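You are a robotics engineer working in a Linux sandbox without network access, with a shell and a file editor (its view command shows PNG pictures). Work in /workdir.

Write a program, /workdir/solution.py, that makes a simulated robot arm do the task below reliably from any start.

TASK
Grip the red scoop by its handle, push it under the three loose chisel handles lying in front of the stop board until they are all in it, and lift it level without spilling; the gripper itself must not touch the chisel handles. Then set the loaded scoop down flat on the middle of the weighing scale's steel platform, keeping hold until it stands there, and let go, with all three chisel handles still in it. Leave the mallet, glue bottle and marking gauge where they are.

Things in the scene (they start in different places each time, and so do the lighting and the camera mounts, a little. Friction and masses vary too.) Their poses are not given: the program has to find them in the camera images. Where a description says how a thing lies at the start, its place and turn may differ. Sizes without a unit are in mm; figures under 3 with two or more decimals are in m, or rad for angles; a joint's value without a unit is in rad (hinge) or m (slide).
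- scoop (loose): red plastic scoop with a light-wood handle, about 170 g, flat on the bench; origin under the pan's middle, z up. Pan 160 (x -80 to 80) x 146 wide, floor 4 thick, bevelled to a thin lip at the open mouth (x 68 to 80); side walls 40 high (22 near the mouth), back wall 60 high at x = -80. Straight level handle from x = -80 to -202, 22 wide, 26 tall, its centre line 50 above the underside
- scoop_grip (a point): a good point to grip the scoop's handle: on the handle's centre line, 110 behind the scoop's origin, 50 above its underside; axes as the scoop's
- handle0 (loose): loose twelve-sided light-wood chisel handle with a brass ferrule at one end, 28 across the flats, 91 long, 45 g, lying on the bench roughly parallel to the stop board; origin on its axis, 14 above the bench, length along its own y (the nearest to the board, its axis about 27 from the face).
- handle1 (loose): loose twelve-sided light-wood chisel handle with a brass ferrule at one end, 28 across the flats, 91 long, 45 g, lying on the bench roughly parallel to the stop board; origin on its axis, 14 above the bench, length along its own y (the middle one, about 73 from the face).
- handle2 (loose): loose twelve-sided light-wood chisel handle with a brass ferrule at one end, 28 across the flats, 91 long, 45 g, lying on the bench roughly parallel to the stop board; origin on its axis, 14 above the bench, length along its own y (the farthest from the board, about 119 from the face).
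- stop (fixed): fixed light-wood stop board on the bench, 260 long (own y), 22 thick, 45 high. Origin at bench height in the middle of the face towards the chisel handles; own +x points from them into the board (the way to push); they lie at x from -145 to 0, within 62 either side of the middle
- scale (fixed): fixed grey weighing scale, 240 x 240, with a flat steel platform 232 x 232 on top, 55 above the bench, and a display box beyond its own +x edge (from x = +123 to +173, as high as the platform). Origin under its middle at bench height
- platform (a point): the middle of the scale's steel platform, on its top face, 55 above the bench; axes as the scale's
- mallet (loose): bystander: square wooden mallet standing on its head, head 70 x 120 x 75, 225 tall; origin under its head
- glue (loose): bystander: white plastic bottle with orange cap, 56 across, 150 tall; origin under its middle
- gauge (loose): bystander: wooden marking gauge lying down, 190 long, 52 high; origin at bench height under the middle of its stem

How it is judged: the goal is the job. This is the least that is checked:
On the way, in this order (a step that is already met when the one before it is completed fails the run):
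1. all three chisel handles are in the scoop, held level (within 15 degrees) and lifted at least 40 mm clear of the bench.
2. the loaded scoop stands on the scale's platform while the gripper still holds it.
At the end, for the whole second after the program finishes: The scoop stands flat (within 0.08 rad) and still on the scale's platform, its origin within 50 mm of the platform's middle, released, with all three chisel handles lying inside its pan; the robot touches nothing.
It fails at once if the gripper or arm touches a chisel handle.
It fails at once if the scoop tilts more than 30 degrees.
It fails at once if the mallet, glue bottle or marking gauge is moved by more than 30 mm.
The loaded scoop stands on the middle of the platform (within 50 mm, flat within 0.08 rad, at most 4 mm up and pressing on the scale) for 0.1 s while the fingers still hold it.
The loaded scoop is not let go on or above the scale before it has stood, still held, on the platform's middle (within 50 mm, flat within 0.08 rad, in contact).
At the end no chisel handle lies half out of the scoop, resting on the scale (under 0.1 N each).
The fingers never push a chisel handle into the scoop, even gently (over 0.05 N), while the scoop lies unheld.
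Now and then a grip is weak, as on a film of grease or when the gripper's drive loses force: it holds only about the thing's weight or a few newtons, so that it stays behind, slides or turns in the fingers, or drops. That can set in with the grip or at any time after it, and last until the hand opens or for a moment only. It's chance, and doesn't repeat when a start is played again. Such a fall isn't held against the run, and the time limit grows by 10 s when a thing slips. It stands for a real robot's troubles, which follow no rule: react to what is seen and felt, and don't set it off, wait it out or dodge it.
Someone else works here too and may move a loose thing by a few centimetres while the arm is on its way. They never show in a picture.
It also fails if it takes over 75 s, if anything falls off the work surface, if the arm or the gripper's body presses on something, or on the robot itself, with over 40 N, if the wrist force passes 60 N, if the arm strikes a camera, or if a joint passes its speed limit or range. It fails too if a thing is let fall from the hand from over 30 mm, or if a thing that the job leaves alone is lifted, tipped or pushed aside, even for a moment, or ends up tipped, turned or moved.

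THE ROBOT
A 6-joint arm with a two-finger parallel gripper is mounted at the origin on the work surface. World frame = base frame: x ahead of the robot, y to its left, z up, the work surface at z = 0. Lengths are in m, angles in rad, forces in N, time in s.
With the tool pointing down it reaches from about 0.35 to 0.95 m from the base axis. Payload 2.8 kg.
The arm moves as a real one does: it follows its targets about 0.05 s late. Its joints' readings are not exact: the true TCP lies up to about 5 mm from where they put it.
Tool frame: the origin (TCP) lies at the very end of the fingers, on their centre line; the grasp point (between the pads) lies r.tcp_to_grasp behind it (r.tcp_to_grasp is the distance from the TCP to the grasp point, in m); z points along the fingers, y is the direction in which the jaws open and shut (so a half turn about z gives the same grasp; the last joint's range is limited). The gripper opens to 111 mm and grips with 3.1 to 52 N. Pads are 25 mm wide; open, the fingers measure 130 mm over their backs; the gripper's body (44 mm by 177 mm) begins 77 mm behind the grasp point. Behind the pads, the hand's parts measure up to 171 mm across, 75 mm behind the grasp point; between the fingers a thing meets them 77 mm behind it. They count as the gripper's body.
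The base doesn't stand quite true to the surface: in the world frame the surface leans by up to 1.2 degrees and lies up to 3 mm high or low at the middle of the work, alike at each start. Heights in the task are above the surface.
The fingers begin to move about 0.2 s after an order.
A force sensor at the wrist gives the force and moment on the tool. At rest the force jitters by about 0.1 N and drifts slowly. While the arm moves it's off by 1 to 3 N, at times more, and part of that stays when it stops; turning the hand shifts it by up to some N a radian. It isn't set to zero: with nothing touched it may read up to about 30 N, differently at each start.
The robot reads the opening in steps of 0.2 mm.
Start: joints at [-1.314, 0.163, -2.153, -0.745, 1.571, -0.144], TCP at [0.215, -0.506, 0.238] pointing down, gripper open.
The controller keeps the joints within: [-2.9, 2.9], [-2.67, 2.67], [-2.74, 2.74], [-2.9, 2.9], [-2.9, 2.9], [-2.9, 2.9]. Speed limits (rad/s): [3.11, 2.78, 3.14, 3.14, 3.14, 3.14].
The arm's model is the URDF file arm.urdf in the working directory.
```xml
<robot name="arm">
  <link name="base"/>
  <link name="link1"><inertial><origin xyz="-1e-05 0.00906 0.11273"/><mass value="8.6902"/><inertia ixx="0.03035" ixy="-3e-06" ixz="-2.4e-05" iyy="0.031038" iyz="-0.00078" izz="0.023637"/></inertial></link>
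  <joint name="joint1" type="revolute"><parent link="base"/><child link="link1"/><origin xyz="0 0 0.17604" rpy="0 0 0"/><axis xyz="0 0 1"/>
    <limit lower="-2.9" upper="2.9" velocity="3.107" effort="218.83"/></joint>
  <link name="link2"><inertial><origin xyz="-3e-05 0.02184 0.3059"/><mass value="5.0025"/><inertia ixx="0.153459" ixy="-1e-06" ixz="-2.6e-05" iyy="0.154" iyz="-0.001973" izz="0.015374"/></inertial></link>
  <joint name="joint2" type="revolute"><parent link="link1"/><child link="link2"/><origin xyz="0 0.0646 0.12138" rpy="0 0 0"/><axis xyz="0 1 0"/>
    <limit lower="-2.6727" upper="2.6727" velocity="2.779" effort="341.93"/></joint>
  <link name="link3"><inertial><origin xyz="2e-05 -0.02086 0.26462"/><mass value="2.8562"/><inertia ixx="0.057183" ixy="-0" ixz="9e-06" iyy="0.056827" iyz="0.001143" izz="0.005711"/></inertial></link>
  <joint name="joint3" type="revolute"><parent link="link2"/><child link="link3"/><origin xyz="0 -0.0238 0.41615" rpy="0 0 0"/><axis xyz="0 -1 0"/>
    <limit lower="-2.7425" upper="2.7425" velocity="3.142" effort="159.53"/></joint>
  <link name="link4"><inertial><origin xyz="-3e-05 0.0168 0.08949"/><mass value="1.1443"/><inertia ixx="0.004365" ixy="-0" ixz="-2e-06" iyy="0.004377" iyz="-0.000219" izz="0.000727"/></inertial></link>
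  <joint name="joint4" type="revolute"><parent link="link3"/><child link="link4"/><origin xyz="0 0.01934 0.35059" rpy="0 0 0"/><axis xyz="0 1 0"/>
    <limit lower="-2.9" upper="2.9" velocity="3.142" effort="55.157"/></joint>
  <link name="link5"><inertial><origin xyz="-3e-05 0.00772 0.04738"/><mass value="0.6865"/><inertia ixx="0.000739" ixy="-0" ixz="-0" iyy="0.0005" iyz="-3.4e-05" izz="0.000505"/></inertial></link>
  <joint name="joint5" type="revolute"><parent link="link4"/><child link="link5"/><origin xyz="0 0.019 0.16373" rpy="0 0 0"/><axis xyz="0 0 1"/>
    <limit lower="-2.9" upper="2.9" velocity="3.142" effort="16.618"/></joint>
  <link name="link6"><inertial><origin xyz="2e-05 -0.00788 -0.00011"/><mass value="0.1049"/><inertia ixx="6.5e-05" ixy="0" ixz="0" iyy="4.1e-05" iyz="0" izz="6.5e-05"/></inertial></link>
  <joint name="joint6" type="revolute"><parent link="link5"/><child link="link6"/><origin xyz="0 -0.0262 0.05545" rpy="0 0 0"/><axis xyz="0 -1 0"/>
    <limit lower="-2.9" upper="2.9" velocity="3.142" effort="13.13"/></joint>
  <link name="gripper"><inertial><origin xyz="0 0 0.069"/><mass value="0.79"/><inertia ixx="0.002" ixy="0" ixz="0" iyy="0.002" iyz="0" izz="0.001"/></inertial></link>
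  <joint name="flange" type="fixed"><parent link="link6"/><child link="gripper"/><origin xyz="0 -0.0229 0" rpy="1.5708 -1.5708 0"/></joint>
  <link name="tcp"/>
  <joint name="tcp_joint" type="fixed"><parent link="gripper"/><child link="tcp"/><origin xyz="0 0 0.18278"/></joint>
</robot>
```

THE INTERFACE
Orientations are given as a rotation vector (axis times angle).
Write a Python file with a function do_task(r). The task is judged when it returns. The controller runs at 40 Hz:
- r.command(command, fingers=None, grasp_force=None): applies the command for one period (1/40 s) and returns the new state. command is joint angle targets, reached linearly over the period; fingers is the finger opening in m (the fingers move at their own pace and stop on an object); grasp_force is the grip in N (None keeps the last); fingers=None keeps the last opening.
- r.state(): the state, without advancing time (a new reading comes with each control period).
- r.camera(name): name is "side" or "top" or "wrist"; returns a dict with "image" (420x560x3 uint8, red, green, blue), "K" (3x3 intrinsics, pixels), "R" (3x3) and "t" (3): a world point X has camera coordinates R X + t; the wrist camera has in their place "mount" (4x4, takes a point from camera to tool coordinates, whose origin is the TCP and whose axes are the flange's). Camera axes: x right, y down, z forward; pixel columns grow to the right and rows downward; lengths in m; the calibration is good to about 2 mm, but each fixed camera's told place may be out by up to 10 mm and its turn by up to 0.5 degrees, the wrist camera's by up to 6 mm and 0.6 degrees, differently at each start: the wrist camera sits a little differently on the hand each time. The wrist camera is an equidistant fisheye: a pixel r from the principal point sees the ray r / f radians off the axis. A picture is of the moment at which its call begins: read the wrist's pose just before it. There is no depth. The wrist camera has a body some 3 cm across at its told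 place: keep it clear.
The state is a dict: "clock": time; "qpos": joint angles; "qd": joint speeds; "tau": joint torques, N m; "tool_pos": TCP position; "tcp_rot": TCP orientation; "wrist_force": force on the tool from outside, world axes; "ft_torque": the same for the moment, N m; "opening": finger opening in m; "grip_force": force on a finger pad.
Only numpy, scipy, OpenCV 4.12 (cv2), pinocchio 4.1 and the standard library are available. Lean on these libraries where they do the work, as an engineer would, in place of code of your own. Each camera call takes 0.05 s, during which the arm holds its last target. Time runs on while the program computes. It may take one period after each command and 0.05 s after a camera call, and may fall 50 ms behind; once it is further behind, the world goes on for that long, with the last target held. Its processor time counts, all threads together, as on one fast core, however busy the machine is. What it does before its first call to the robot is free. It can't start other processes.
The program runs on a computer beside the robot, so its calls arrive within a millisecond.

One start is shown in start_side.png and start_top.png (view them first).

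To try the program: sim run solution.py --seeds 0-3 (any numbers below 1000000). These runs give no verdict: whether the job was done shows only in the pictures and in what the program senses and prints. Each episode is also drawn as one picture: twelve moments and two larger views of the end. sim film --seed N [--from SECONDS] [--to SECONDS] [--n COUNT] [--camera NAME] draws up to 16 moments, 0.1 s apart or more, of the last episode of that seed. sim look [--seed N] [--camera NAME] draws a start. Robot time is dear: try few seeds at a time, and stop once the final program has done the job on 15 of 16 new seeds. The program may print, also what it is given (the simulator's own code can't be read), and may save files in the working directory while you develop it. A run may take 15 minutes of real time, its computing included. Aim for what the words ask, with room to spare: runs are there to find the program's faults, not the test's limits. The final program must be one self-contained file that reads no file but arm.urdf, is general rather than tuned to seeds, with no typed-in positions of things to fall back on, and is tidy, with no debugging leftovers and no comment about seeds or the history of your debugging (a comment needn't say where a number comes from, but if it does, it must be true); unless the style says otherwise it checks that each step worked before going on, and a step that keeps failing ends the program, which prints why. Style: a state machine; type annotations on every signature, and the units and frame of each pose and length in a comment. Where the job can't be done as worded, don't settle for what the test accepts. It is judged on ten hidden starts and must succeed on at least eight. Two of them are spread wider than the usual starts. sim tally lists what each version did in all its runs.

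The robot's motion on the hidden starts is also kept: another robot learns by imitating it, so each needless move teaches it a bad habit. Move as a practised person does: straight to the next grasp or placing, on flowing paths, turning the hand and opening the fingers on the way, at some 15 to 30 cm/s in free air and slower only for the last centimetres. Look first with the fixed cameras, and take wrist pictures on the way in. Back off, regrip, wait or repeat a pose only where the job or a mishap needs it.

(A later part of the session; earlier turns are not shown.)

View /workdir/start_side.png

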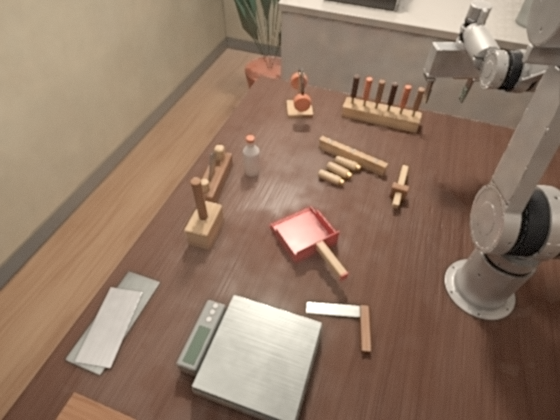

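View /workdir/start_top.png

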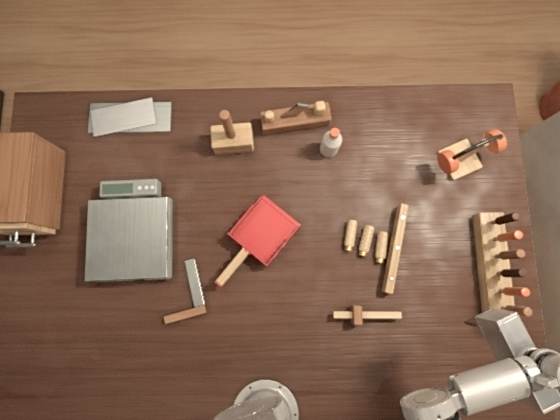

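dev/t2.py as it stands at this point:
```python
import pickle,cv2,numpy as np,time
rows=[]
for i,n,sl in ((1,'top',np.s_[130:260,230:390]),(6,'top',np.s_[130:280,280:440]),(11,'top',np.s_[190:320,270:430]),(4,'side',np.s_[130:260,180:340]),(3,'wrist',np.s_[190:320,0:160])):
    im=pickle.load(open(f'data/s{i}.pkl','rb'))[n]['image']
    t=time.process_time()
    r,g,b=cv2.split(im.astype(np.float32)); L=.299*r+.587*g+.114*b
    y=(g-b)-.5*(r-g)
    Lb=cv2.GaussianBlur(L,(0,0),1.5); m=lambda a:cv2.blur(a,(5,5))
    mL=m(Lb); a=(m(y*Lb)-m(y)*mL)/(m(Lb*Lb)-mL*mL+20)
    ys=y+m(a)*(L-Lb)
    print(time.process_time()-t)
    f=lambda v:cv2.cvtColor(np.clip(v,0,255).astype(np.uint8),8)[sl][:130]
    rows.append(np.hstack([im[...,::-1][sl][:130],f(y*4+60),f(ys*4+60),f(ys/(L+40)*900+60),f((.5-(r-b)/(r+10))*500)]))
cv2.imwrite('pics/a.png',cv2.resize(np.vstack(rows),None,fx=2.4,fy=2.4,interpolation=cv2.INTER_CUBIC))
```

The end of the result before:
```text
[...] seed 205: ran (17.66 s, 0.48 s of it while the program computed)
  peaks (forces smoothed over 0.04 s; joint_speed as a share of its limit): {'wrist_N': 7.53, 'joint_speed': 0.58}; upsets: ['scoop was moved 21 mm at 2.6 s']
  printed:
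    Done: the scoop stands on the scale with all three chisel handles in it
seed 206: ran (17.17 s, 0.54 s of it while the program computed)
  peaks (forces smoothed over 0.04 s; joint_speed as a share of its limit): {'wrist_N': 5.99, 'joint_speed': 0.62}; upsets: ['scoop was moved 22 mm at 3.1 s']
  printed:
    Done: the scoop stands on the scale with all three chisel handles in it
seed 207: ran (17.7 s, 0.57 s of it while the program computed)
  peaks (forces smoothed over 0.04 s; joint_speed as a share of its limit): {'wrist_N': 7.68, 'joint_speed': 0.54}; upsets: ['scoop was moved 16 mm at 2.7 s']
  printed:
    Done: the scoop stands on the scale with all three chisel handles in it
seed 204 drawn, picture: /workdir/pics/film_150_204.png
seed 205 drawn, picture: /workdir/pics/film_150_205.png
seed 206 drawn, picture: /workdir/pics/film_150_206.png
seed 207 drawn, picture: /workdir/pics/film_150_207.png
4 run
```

```bash
cd /workdir && sim run solution.py --seeds 208-211 && sim run solution.py --seeds 212-215; python - <<'E'
import cv2,glob,numpy as np
T=[]
for s in range(200,216):
    f=sorted(glob.glob(f'pics/film_*_{s}.png'),key=lambda f:int(f.split('_')[1]))[-1]
    im=cv2.imread(f)[675:]; im=cv2.resize(im,None,fx=.55,fy=.55,interpolation=cv2.INTER_AREA); cv2.putText(im,str(s),(5,40),0,.8,(0,255,0),2); T.append(im)
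T+=[T[0]*0]*2
cv2.imwrite('pics/a.png',np.vstack([np.hstack(T[k:k+3]) for k in range(0,18,3)]))
E
```

View /workdir/pics/a.png

```text
seed 208: ran (16.87 s, 0.68 s of it while the program computed)
  peaks (forces smoothed over 0.04 s; joint_speed as a share of its limit): {'wrist_N': 10.79, 'joint_speed': 0.47}
  printed:
    Done: the scoop stands on the scale with all three chisel handles in it
seed 209: ran (19.32 s, 0.55 s of it while the program computed)
  peaks (forces smoothed over 0.04 s; joint_speed as a share of its limit): {'wrist_N': 10.52, 'joint_speed': 0.64}
  printed:
    5.2 s: the scoop slipped in LINE_UP: it has moved in the fingers
    Done: the scoop stands on the scale with all three chisel handles in it
seed 210: ran (19.67 s, 0.95 s of it while the program computed)
  peaks (forces smoothed over 0.04 s; joint_speed as a share of its limit): {'wrist_N': 5.78, 'joint_speed': 0.34}; upsets: ['scoop was moved 23 mm at 3.1 s']
  printed:
    5.3 s: the scoop slipped in LINE_UP: the fingers lost their grip
    Done: the scoop stands on the scale with all three chisel handles in it
seed 211: ran (17.21 s, 0.66 s of it while the program computed)
  peaks (forces smoothed over 0.04 s; joint_speed as a share of its limit): {'wrist_N': 6.47, 'joint_speed': 0.56}; upsets: ['scoop was moved 22 mm at 2.7 s']
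  printed:
    Done: the scoop stands on the scale with all three chisel handles in it
seed 208 drawn, picture: /workdir/pics/film_154_208.png
seed 209 drawn, picture: /workdir/pics/film_154_209.png
seed 210 drawn, picture: /workdir/pics/film_154_210.png
seed 211 drawn, picture: /workdir/pics/film_154_211.png
4 run
seed 212: ran (17.17 s, 0.5 s of it while the program computed)
  peaks (forces smoothed over 0.04 s; joint_speed as a share of its limit): {'wrist_N': 6.52, 'joint_speed': 0.5}
  printed:
    Done: the scoop stands on the scale with all three chisel handles in it
seed 213: ran (18.8 s, 0.42 s of it while the program computed)
  peaks (forces smoothed over 0.04 s; joint_speed as a share of its limit): {'wrist_N': 11.01, 'joint_speed': 0.62}
  printed:
    5.7 s: the scoop slipped in LINE_UP: the fingers lost their grip
    Done: the scoop stands on the scale with all three chisel handles in it
seed 214: ran (16.17 s, 0.42 s of it while the program computed)
  peaks (forces smoothed over 0.04 s; joint_speed as a share of its limit): {'wrist_N': 7.9, 'joint_speed': 0.6}; upsets: ['scoop was moved 24 mm at 2.2 s']
  printed:
    Done: the scoop stands on the scale with all three chisel handles in it
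seed 215: ran (16.7 s, 0.62 s of it while the program computed)
  peaks (forces smoothed over 0.04 s; joint_speed as a share of its limit): {'wrist_N': 6.15, 'joint_speed': 0.56}; upsets: ['scoop was moved 25 mm at 2.5 s']
  printed:
    Done: the scoop stands on the scale with all three chisel handles in it
seed 212 drawn, picture: /workdir/pics/film_158_212.png
seed 213 drawn, picture: /workdir/pics/film_158_213.png
seed 214 drawn, picture: /workdir/pics/film_158_214.png
seed 215 drawn, picture: /workdir/pics/film_158_215.png
4 run
```

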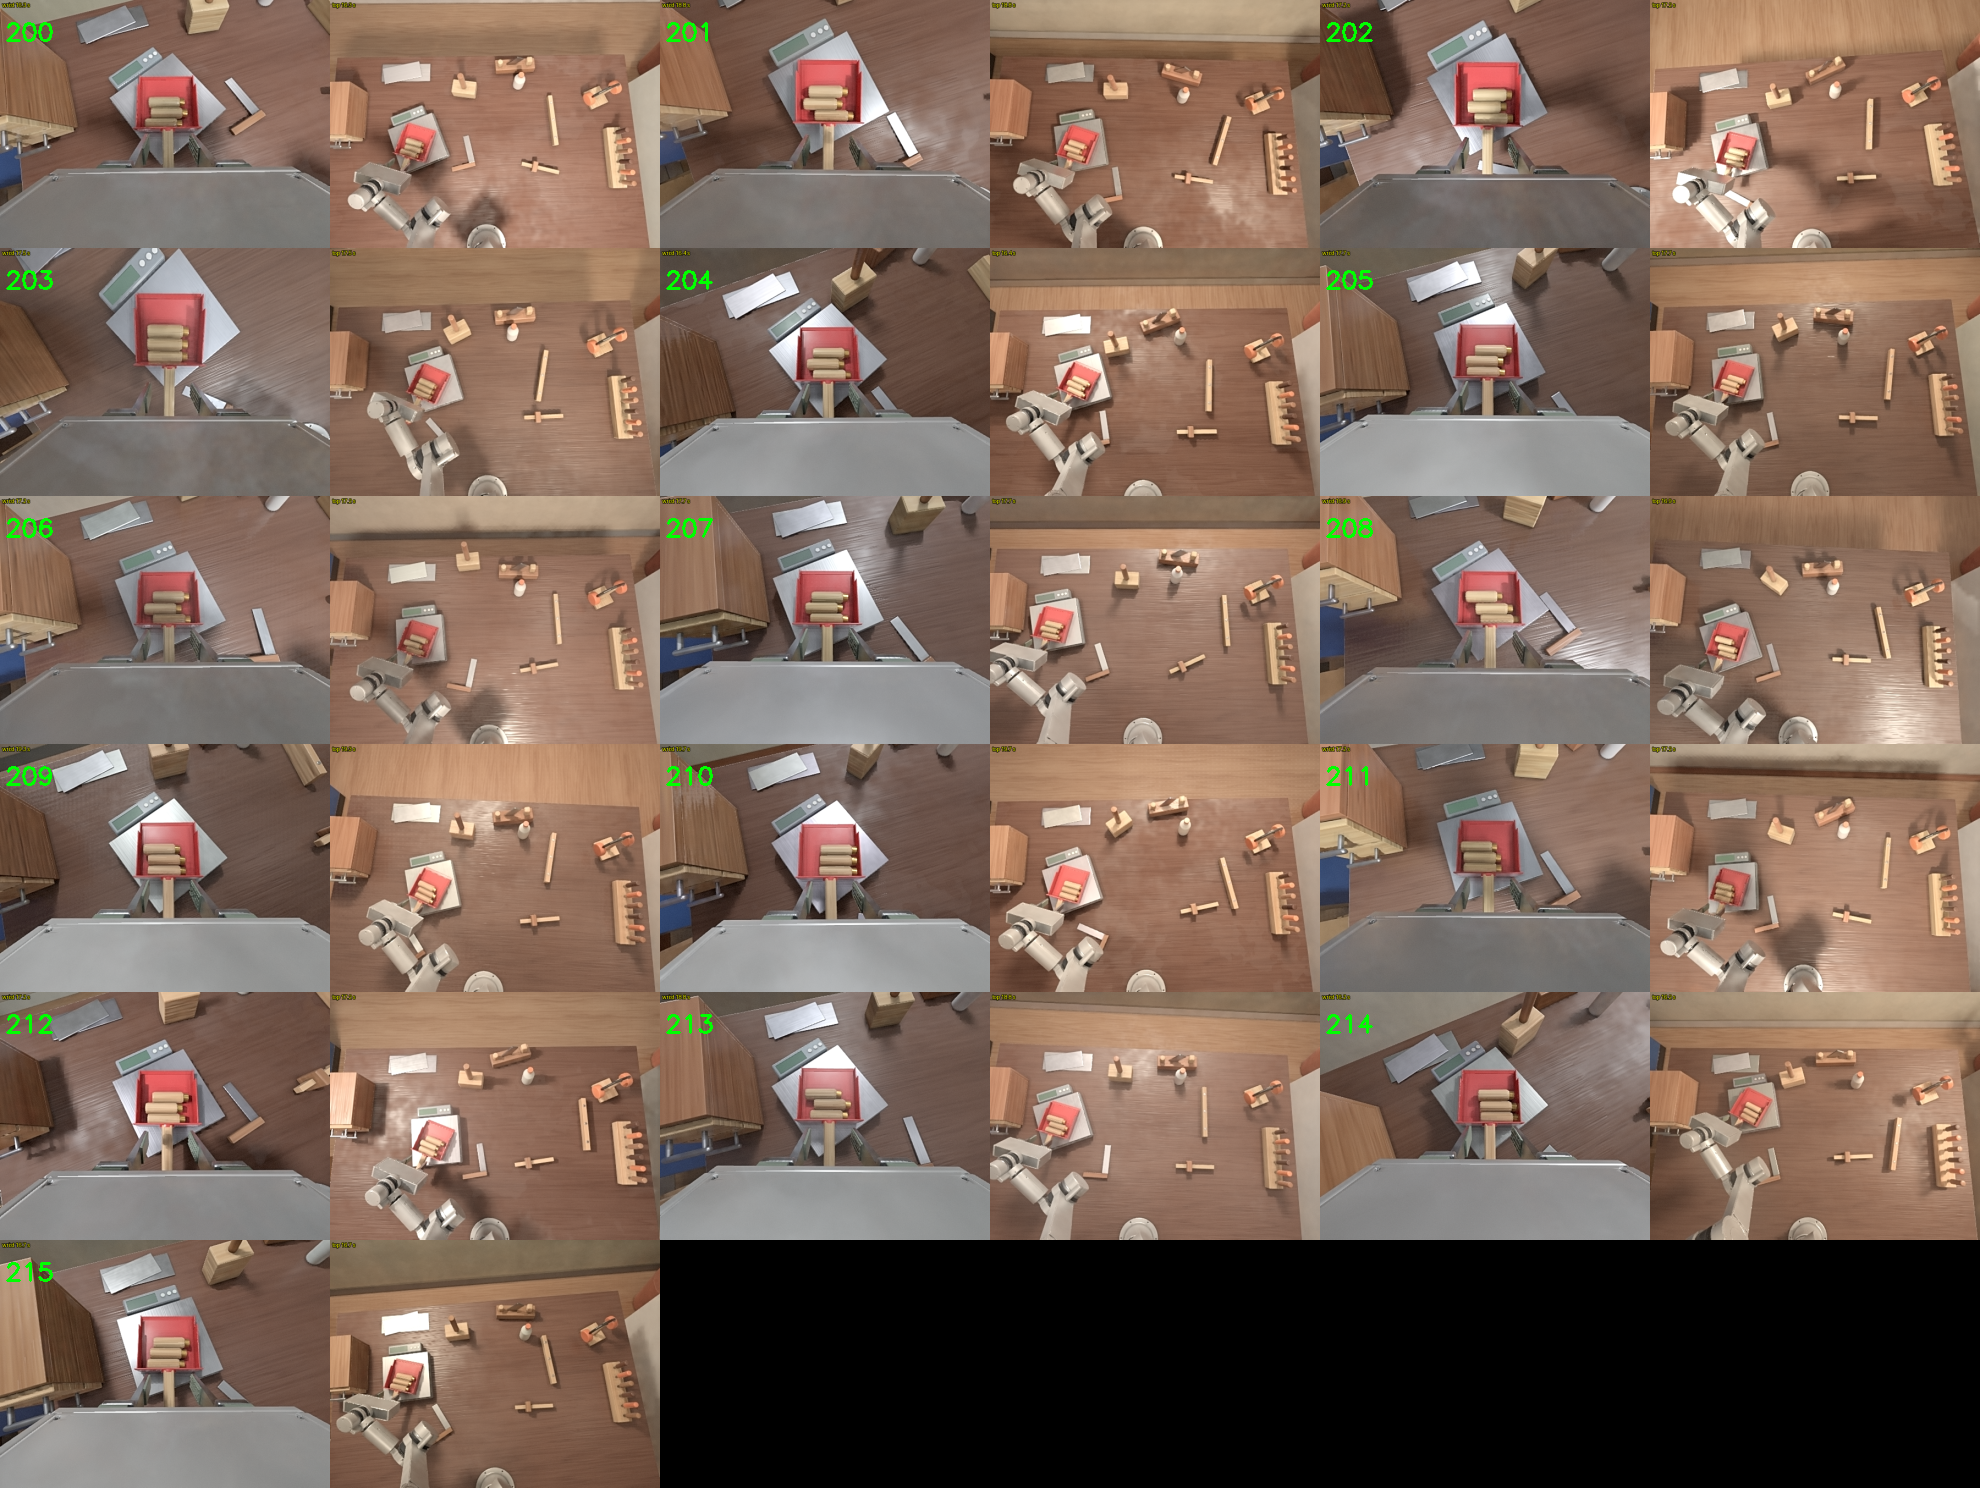

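```bash
cd /workdir && sim tally | tail -32 | cut -c1-330; md5sum solution.py; grep -n -i -E "seed|debug|pickle|open\(|TODO" solution.py; python - <<'E'
import ast
t=ast.parse(open('solution.py').read())
for n in ast.walk(t):
    if isinstance(n,ast.FunctionDef):
        if n.returns is None or any(a.annotation is None and a.arg!='self' for a in n.args.args): print('unannotated',n.name)
src=open('solution.py').read()
import re
for n in ast.walk(t):
    nm=getattr(n,'name',None)
    if isinstance(n,(ast.FunctionDef,ast.ClassDef,ast.alias)) and len(re.findall(r'\b'+re.escape(getattr(n,'asname',None) or nm)+r'\b',src,re.I))<2: print('unused',nm)
E
rm -rf exp.py src_v1 __pycache__; ls
```

```text
versions 1-20: 75 runs
version 21, inj3.py: 1 runs, on seeds 18; peak wrist force 8 N, highest fall 28 mm, largest shift of a thing to be left alone 1 mm
version 22, inj4.py: 1 runs, on seeds 19; peak wrist force 4 N, highest fall 1 mm, largest shift of a thing to be left alone 0 mm
version 23, inj1.py: 1 runs, on seeds 14; peak wrist force 15 N, highest fall 24 mm, largest shift of a thing to be left alone 0 mm
version 24, inj3.py: 1 runs, on seeds 20; peak wrist force 7 N, highest fall 3 mm, largest shift of a thing to be left alone 0 mm
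version 25, inj1.py: 1 runs, on seeds 19; peak wrist force 9 N, highest fall 0 mm, largest shift of a thing to be left alone 0 mm
version 26, inj2.py: 1 runs, on seeds 17; peak wrist force 7 N, highest fall 26 mm, largest shift of a thing to be left alone 0 mm
version 27, solution.py: 16 runs, on seeds 100-115; peak wrist force 10 N, highest fall 0 mm, largest shift of a thing to be left alone 20 mm
version 28, dev/grab.py: 33 runs, on seeds 40-71,114; peak wrist force 0 N, highest fall 0 mm, largest shift of a thing to be left alone 0 mm
version 29, exp.py: 4 runs, on seeds 28,55,100,114; peak wrist force 11 N, highest fall 0 mm, largest shift of a thing to be left alone 0 mm
version 30, exp.py: 4 runs, on seeds 0,24,38,100; peak wrist force 50 N, highest fall 26 mm, largest shift of a thing to be left alone 0 mm
version 31, exp.py: 4 runs, on seeds 41,55,100,114; peak wrist force 23 N, highest fall 59 mm, largest shift of a thing to be left alone 14 mm
version 32, solution.py as it stands: 16 runs, on seeds 200-215; peak wrist force 12 N, highest fall 1 mm, largest shift of a thing to be left alone 0 mm
b24fe980478497b611cf50a2cf7d5b5e  solution.py
unused do_task
unused annotations
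unused __getitem__
arm.urdf
data
dev
pics
solution.py
src
start_side.png
start_top.png
```

```bash
cd /workdir && sim tally --help 2>&1 | head -20; sim tally | head -5 | cut -c1-400; python - <<'E'
import cv2,glob,numpy as np
T=[]
for s in range(100,116):
    f=[f for f in glob.glob(f'pics/film_*_{s}.png') if int(f.split('_')[1]) in (84,121,125,129)][0]
    im=cv2.imread(f); a=im[:225,:300]; b=im[450:675,900:]
    o=np.dstack([cv2.cvtColor(b,6),cv2.cvtColor(b,6),cv2.cvtColor(a,6)])[30:200,50:240]
    o=cv2.resize(o,None,fx=2.5,fy=2.5,interpolation=cv2.INTER_CUBIC); cv2.putText(o,str(s),(5,25),0,.8,(0,255,0),2); T.append(o)
cv2.imwrite('pics/a.png',np.vstack([np.hstack(T[k:k+4]) for k in range(0,16,4)]))
E
```

View /workdir/pics/a.png

```text
usage: sim tally [-h] [program]

positional arguments:
  program

options:
  -h, --help  show this help message and exit
versions 1-20: 75 runs
version 21, inj3.py: 1 runs, on seeds 18; peak wrist force 8 N, highest fall 28 mm, largest shift of a thing to be left alone 1 mm
version 22, inj4.py: 1 runs, on seeds 19; peak wrist force 4 N, highest fall 1 mm, largest shift of a thing to be left alone 0 mm
version 23, inj1.py: 1 runs, on seeds 14; peak wrist force 15 N, highest fall 24 mm, largest shift of a thing to be left alone 0 mm
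version 24, inj3.py: 1 runs, on seeds 20; peak wrist force 7 N, highest fall 3 mm, largest shift of a thing to be left alone 0 mm
```

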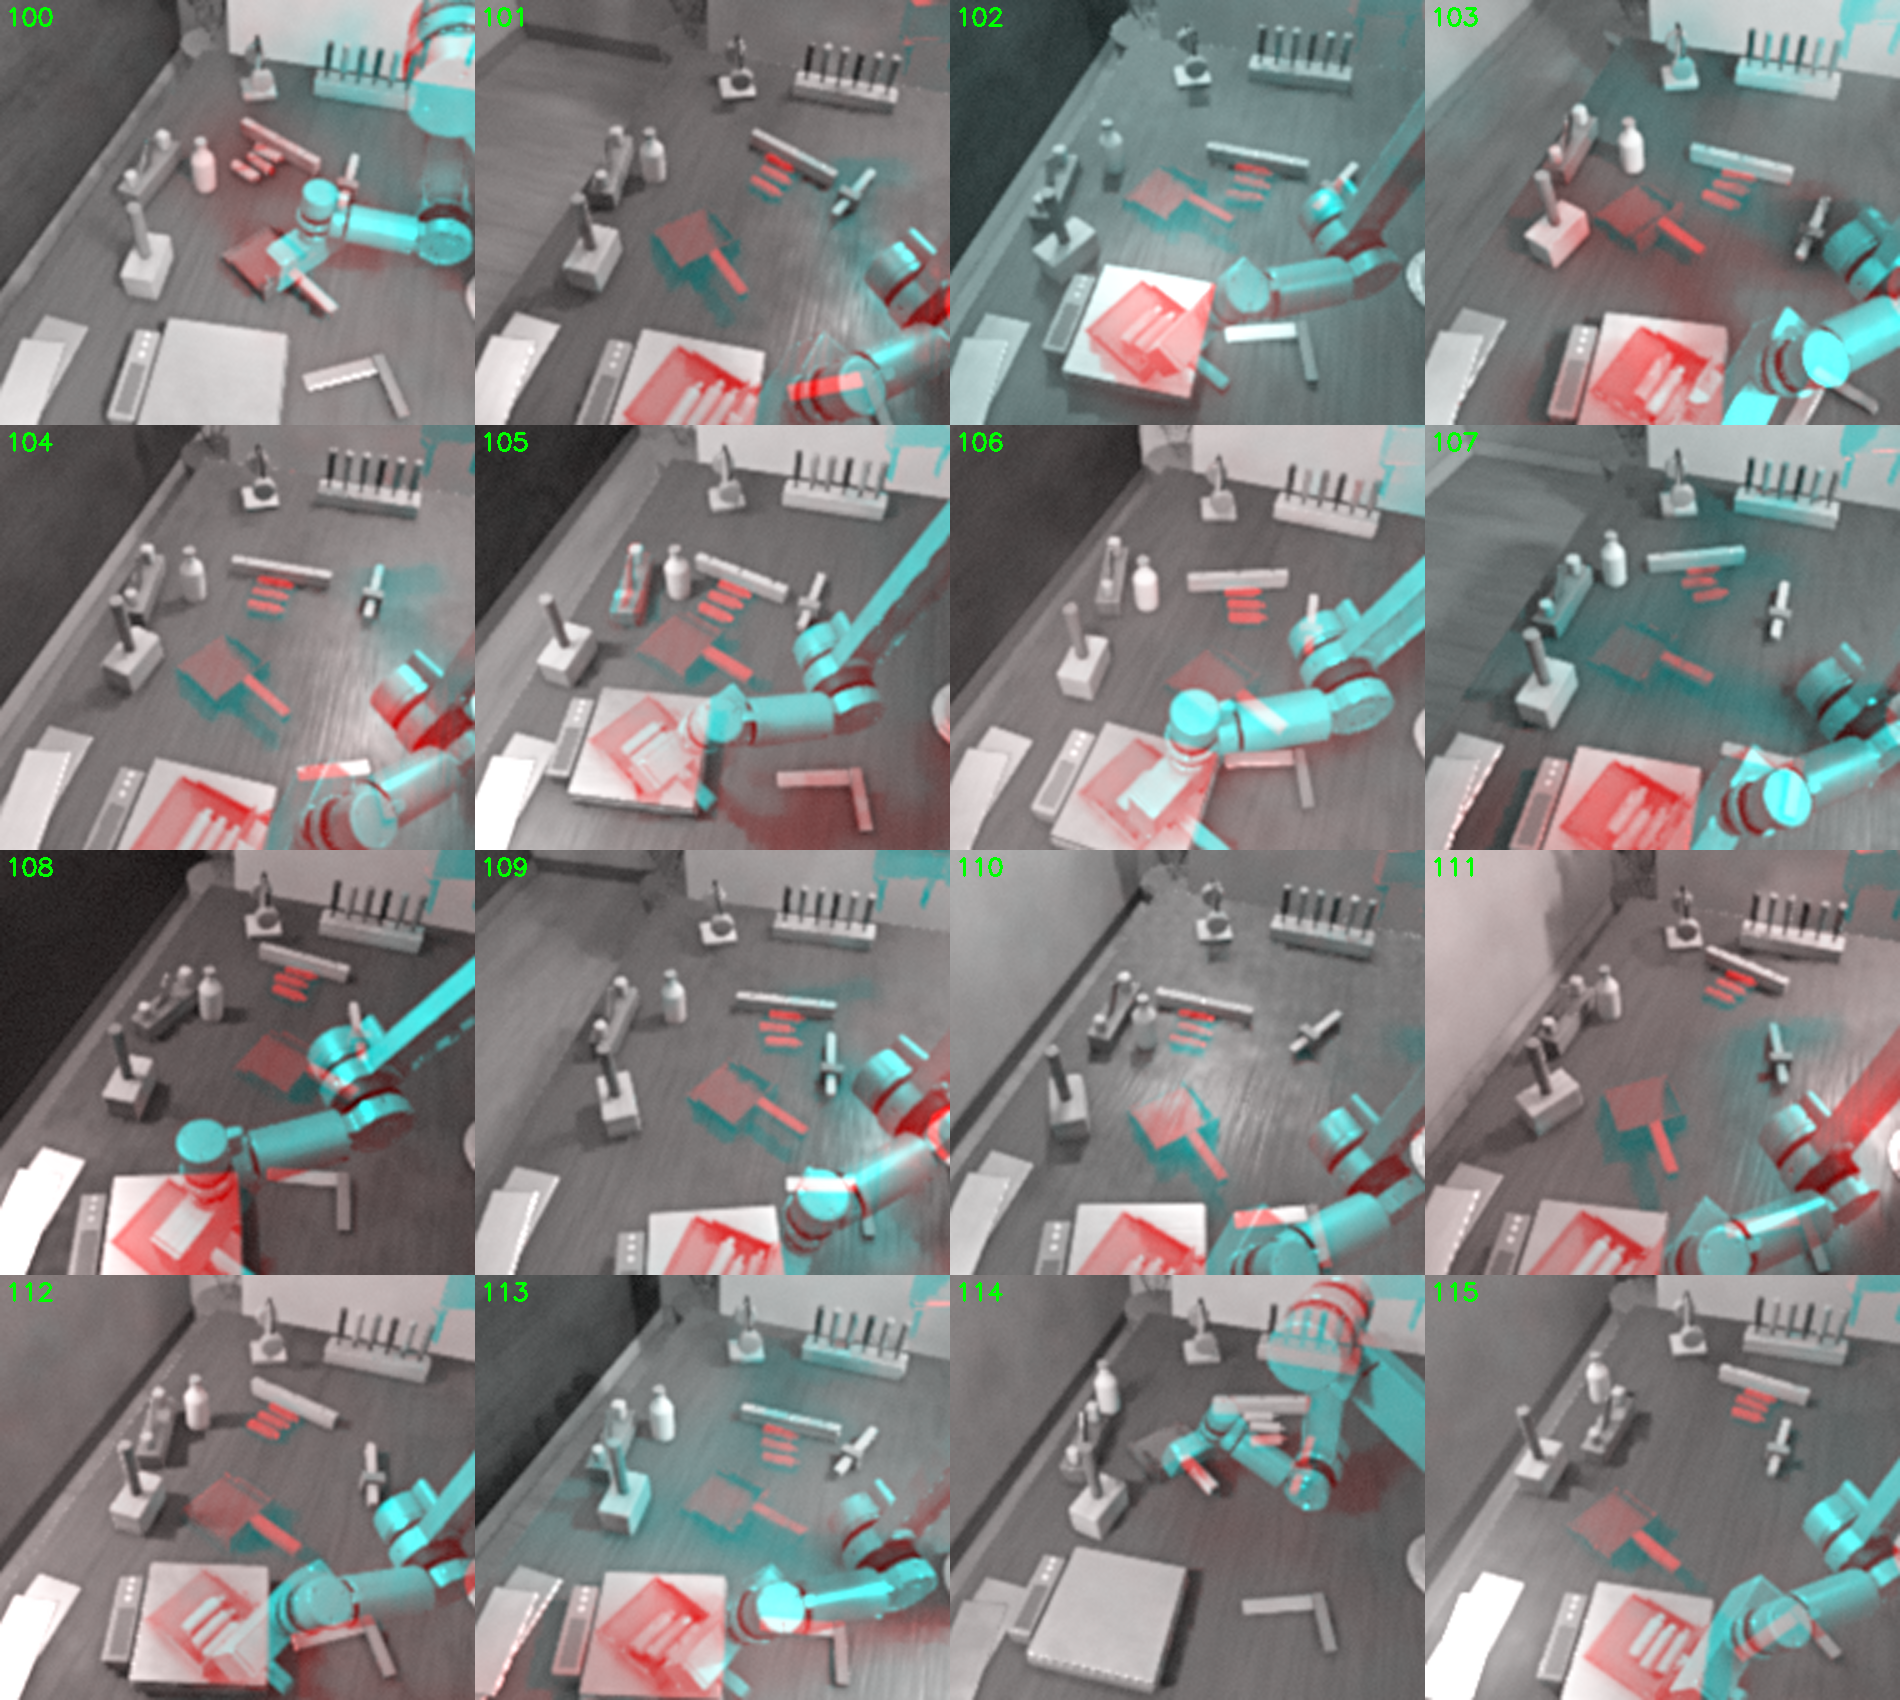

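```bash
cd /workdir && sim film --seed 105 --from 2.6 --to 11.6 --n 16 --camera top
```

```text
picture: /workdir/pics/part_11_105.png
```

View /workdir/pics/part_11_105.png

```bash
cd /workdir && sim film --seed 105 --from 5.0 --to 8.0 --n 16 --camera wrist
```

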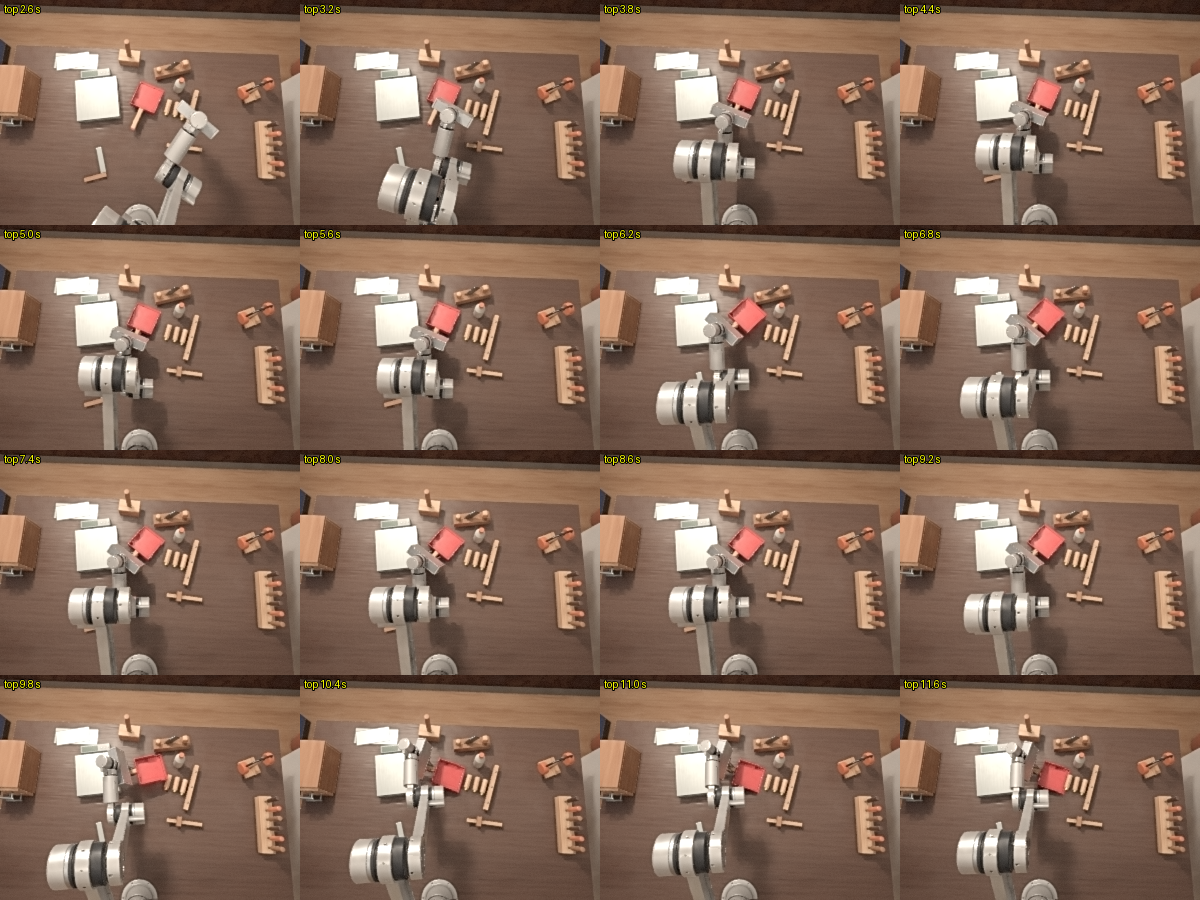

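```text
picture: /workdir/pics/part_12_105.png
```

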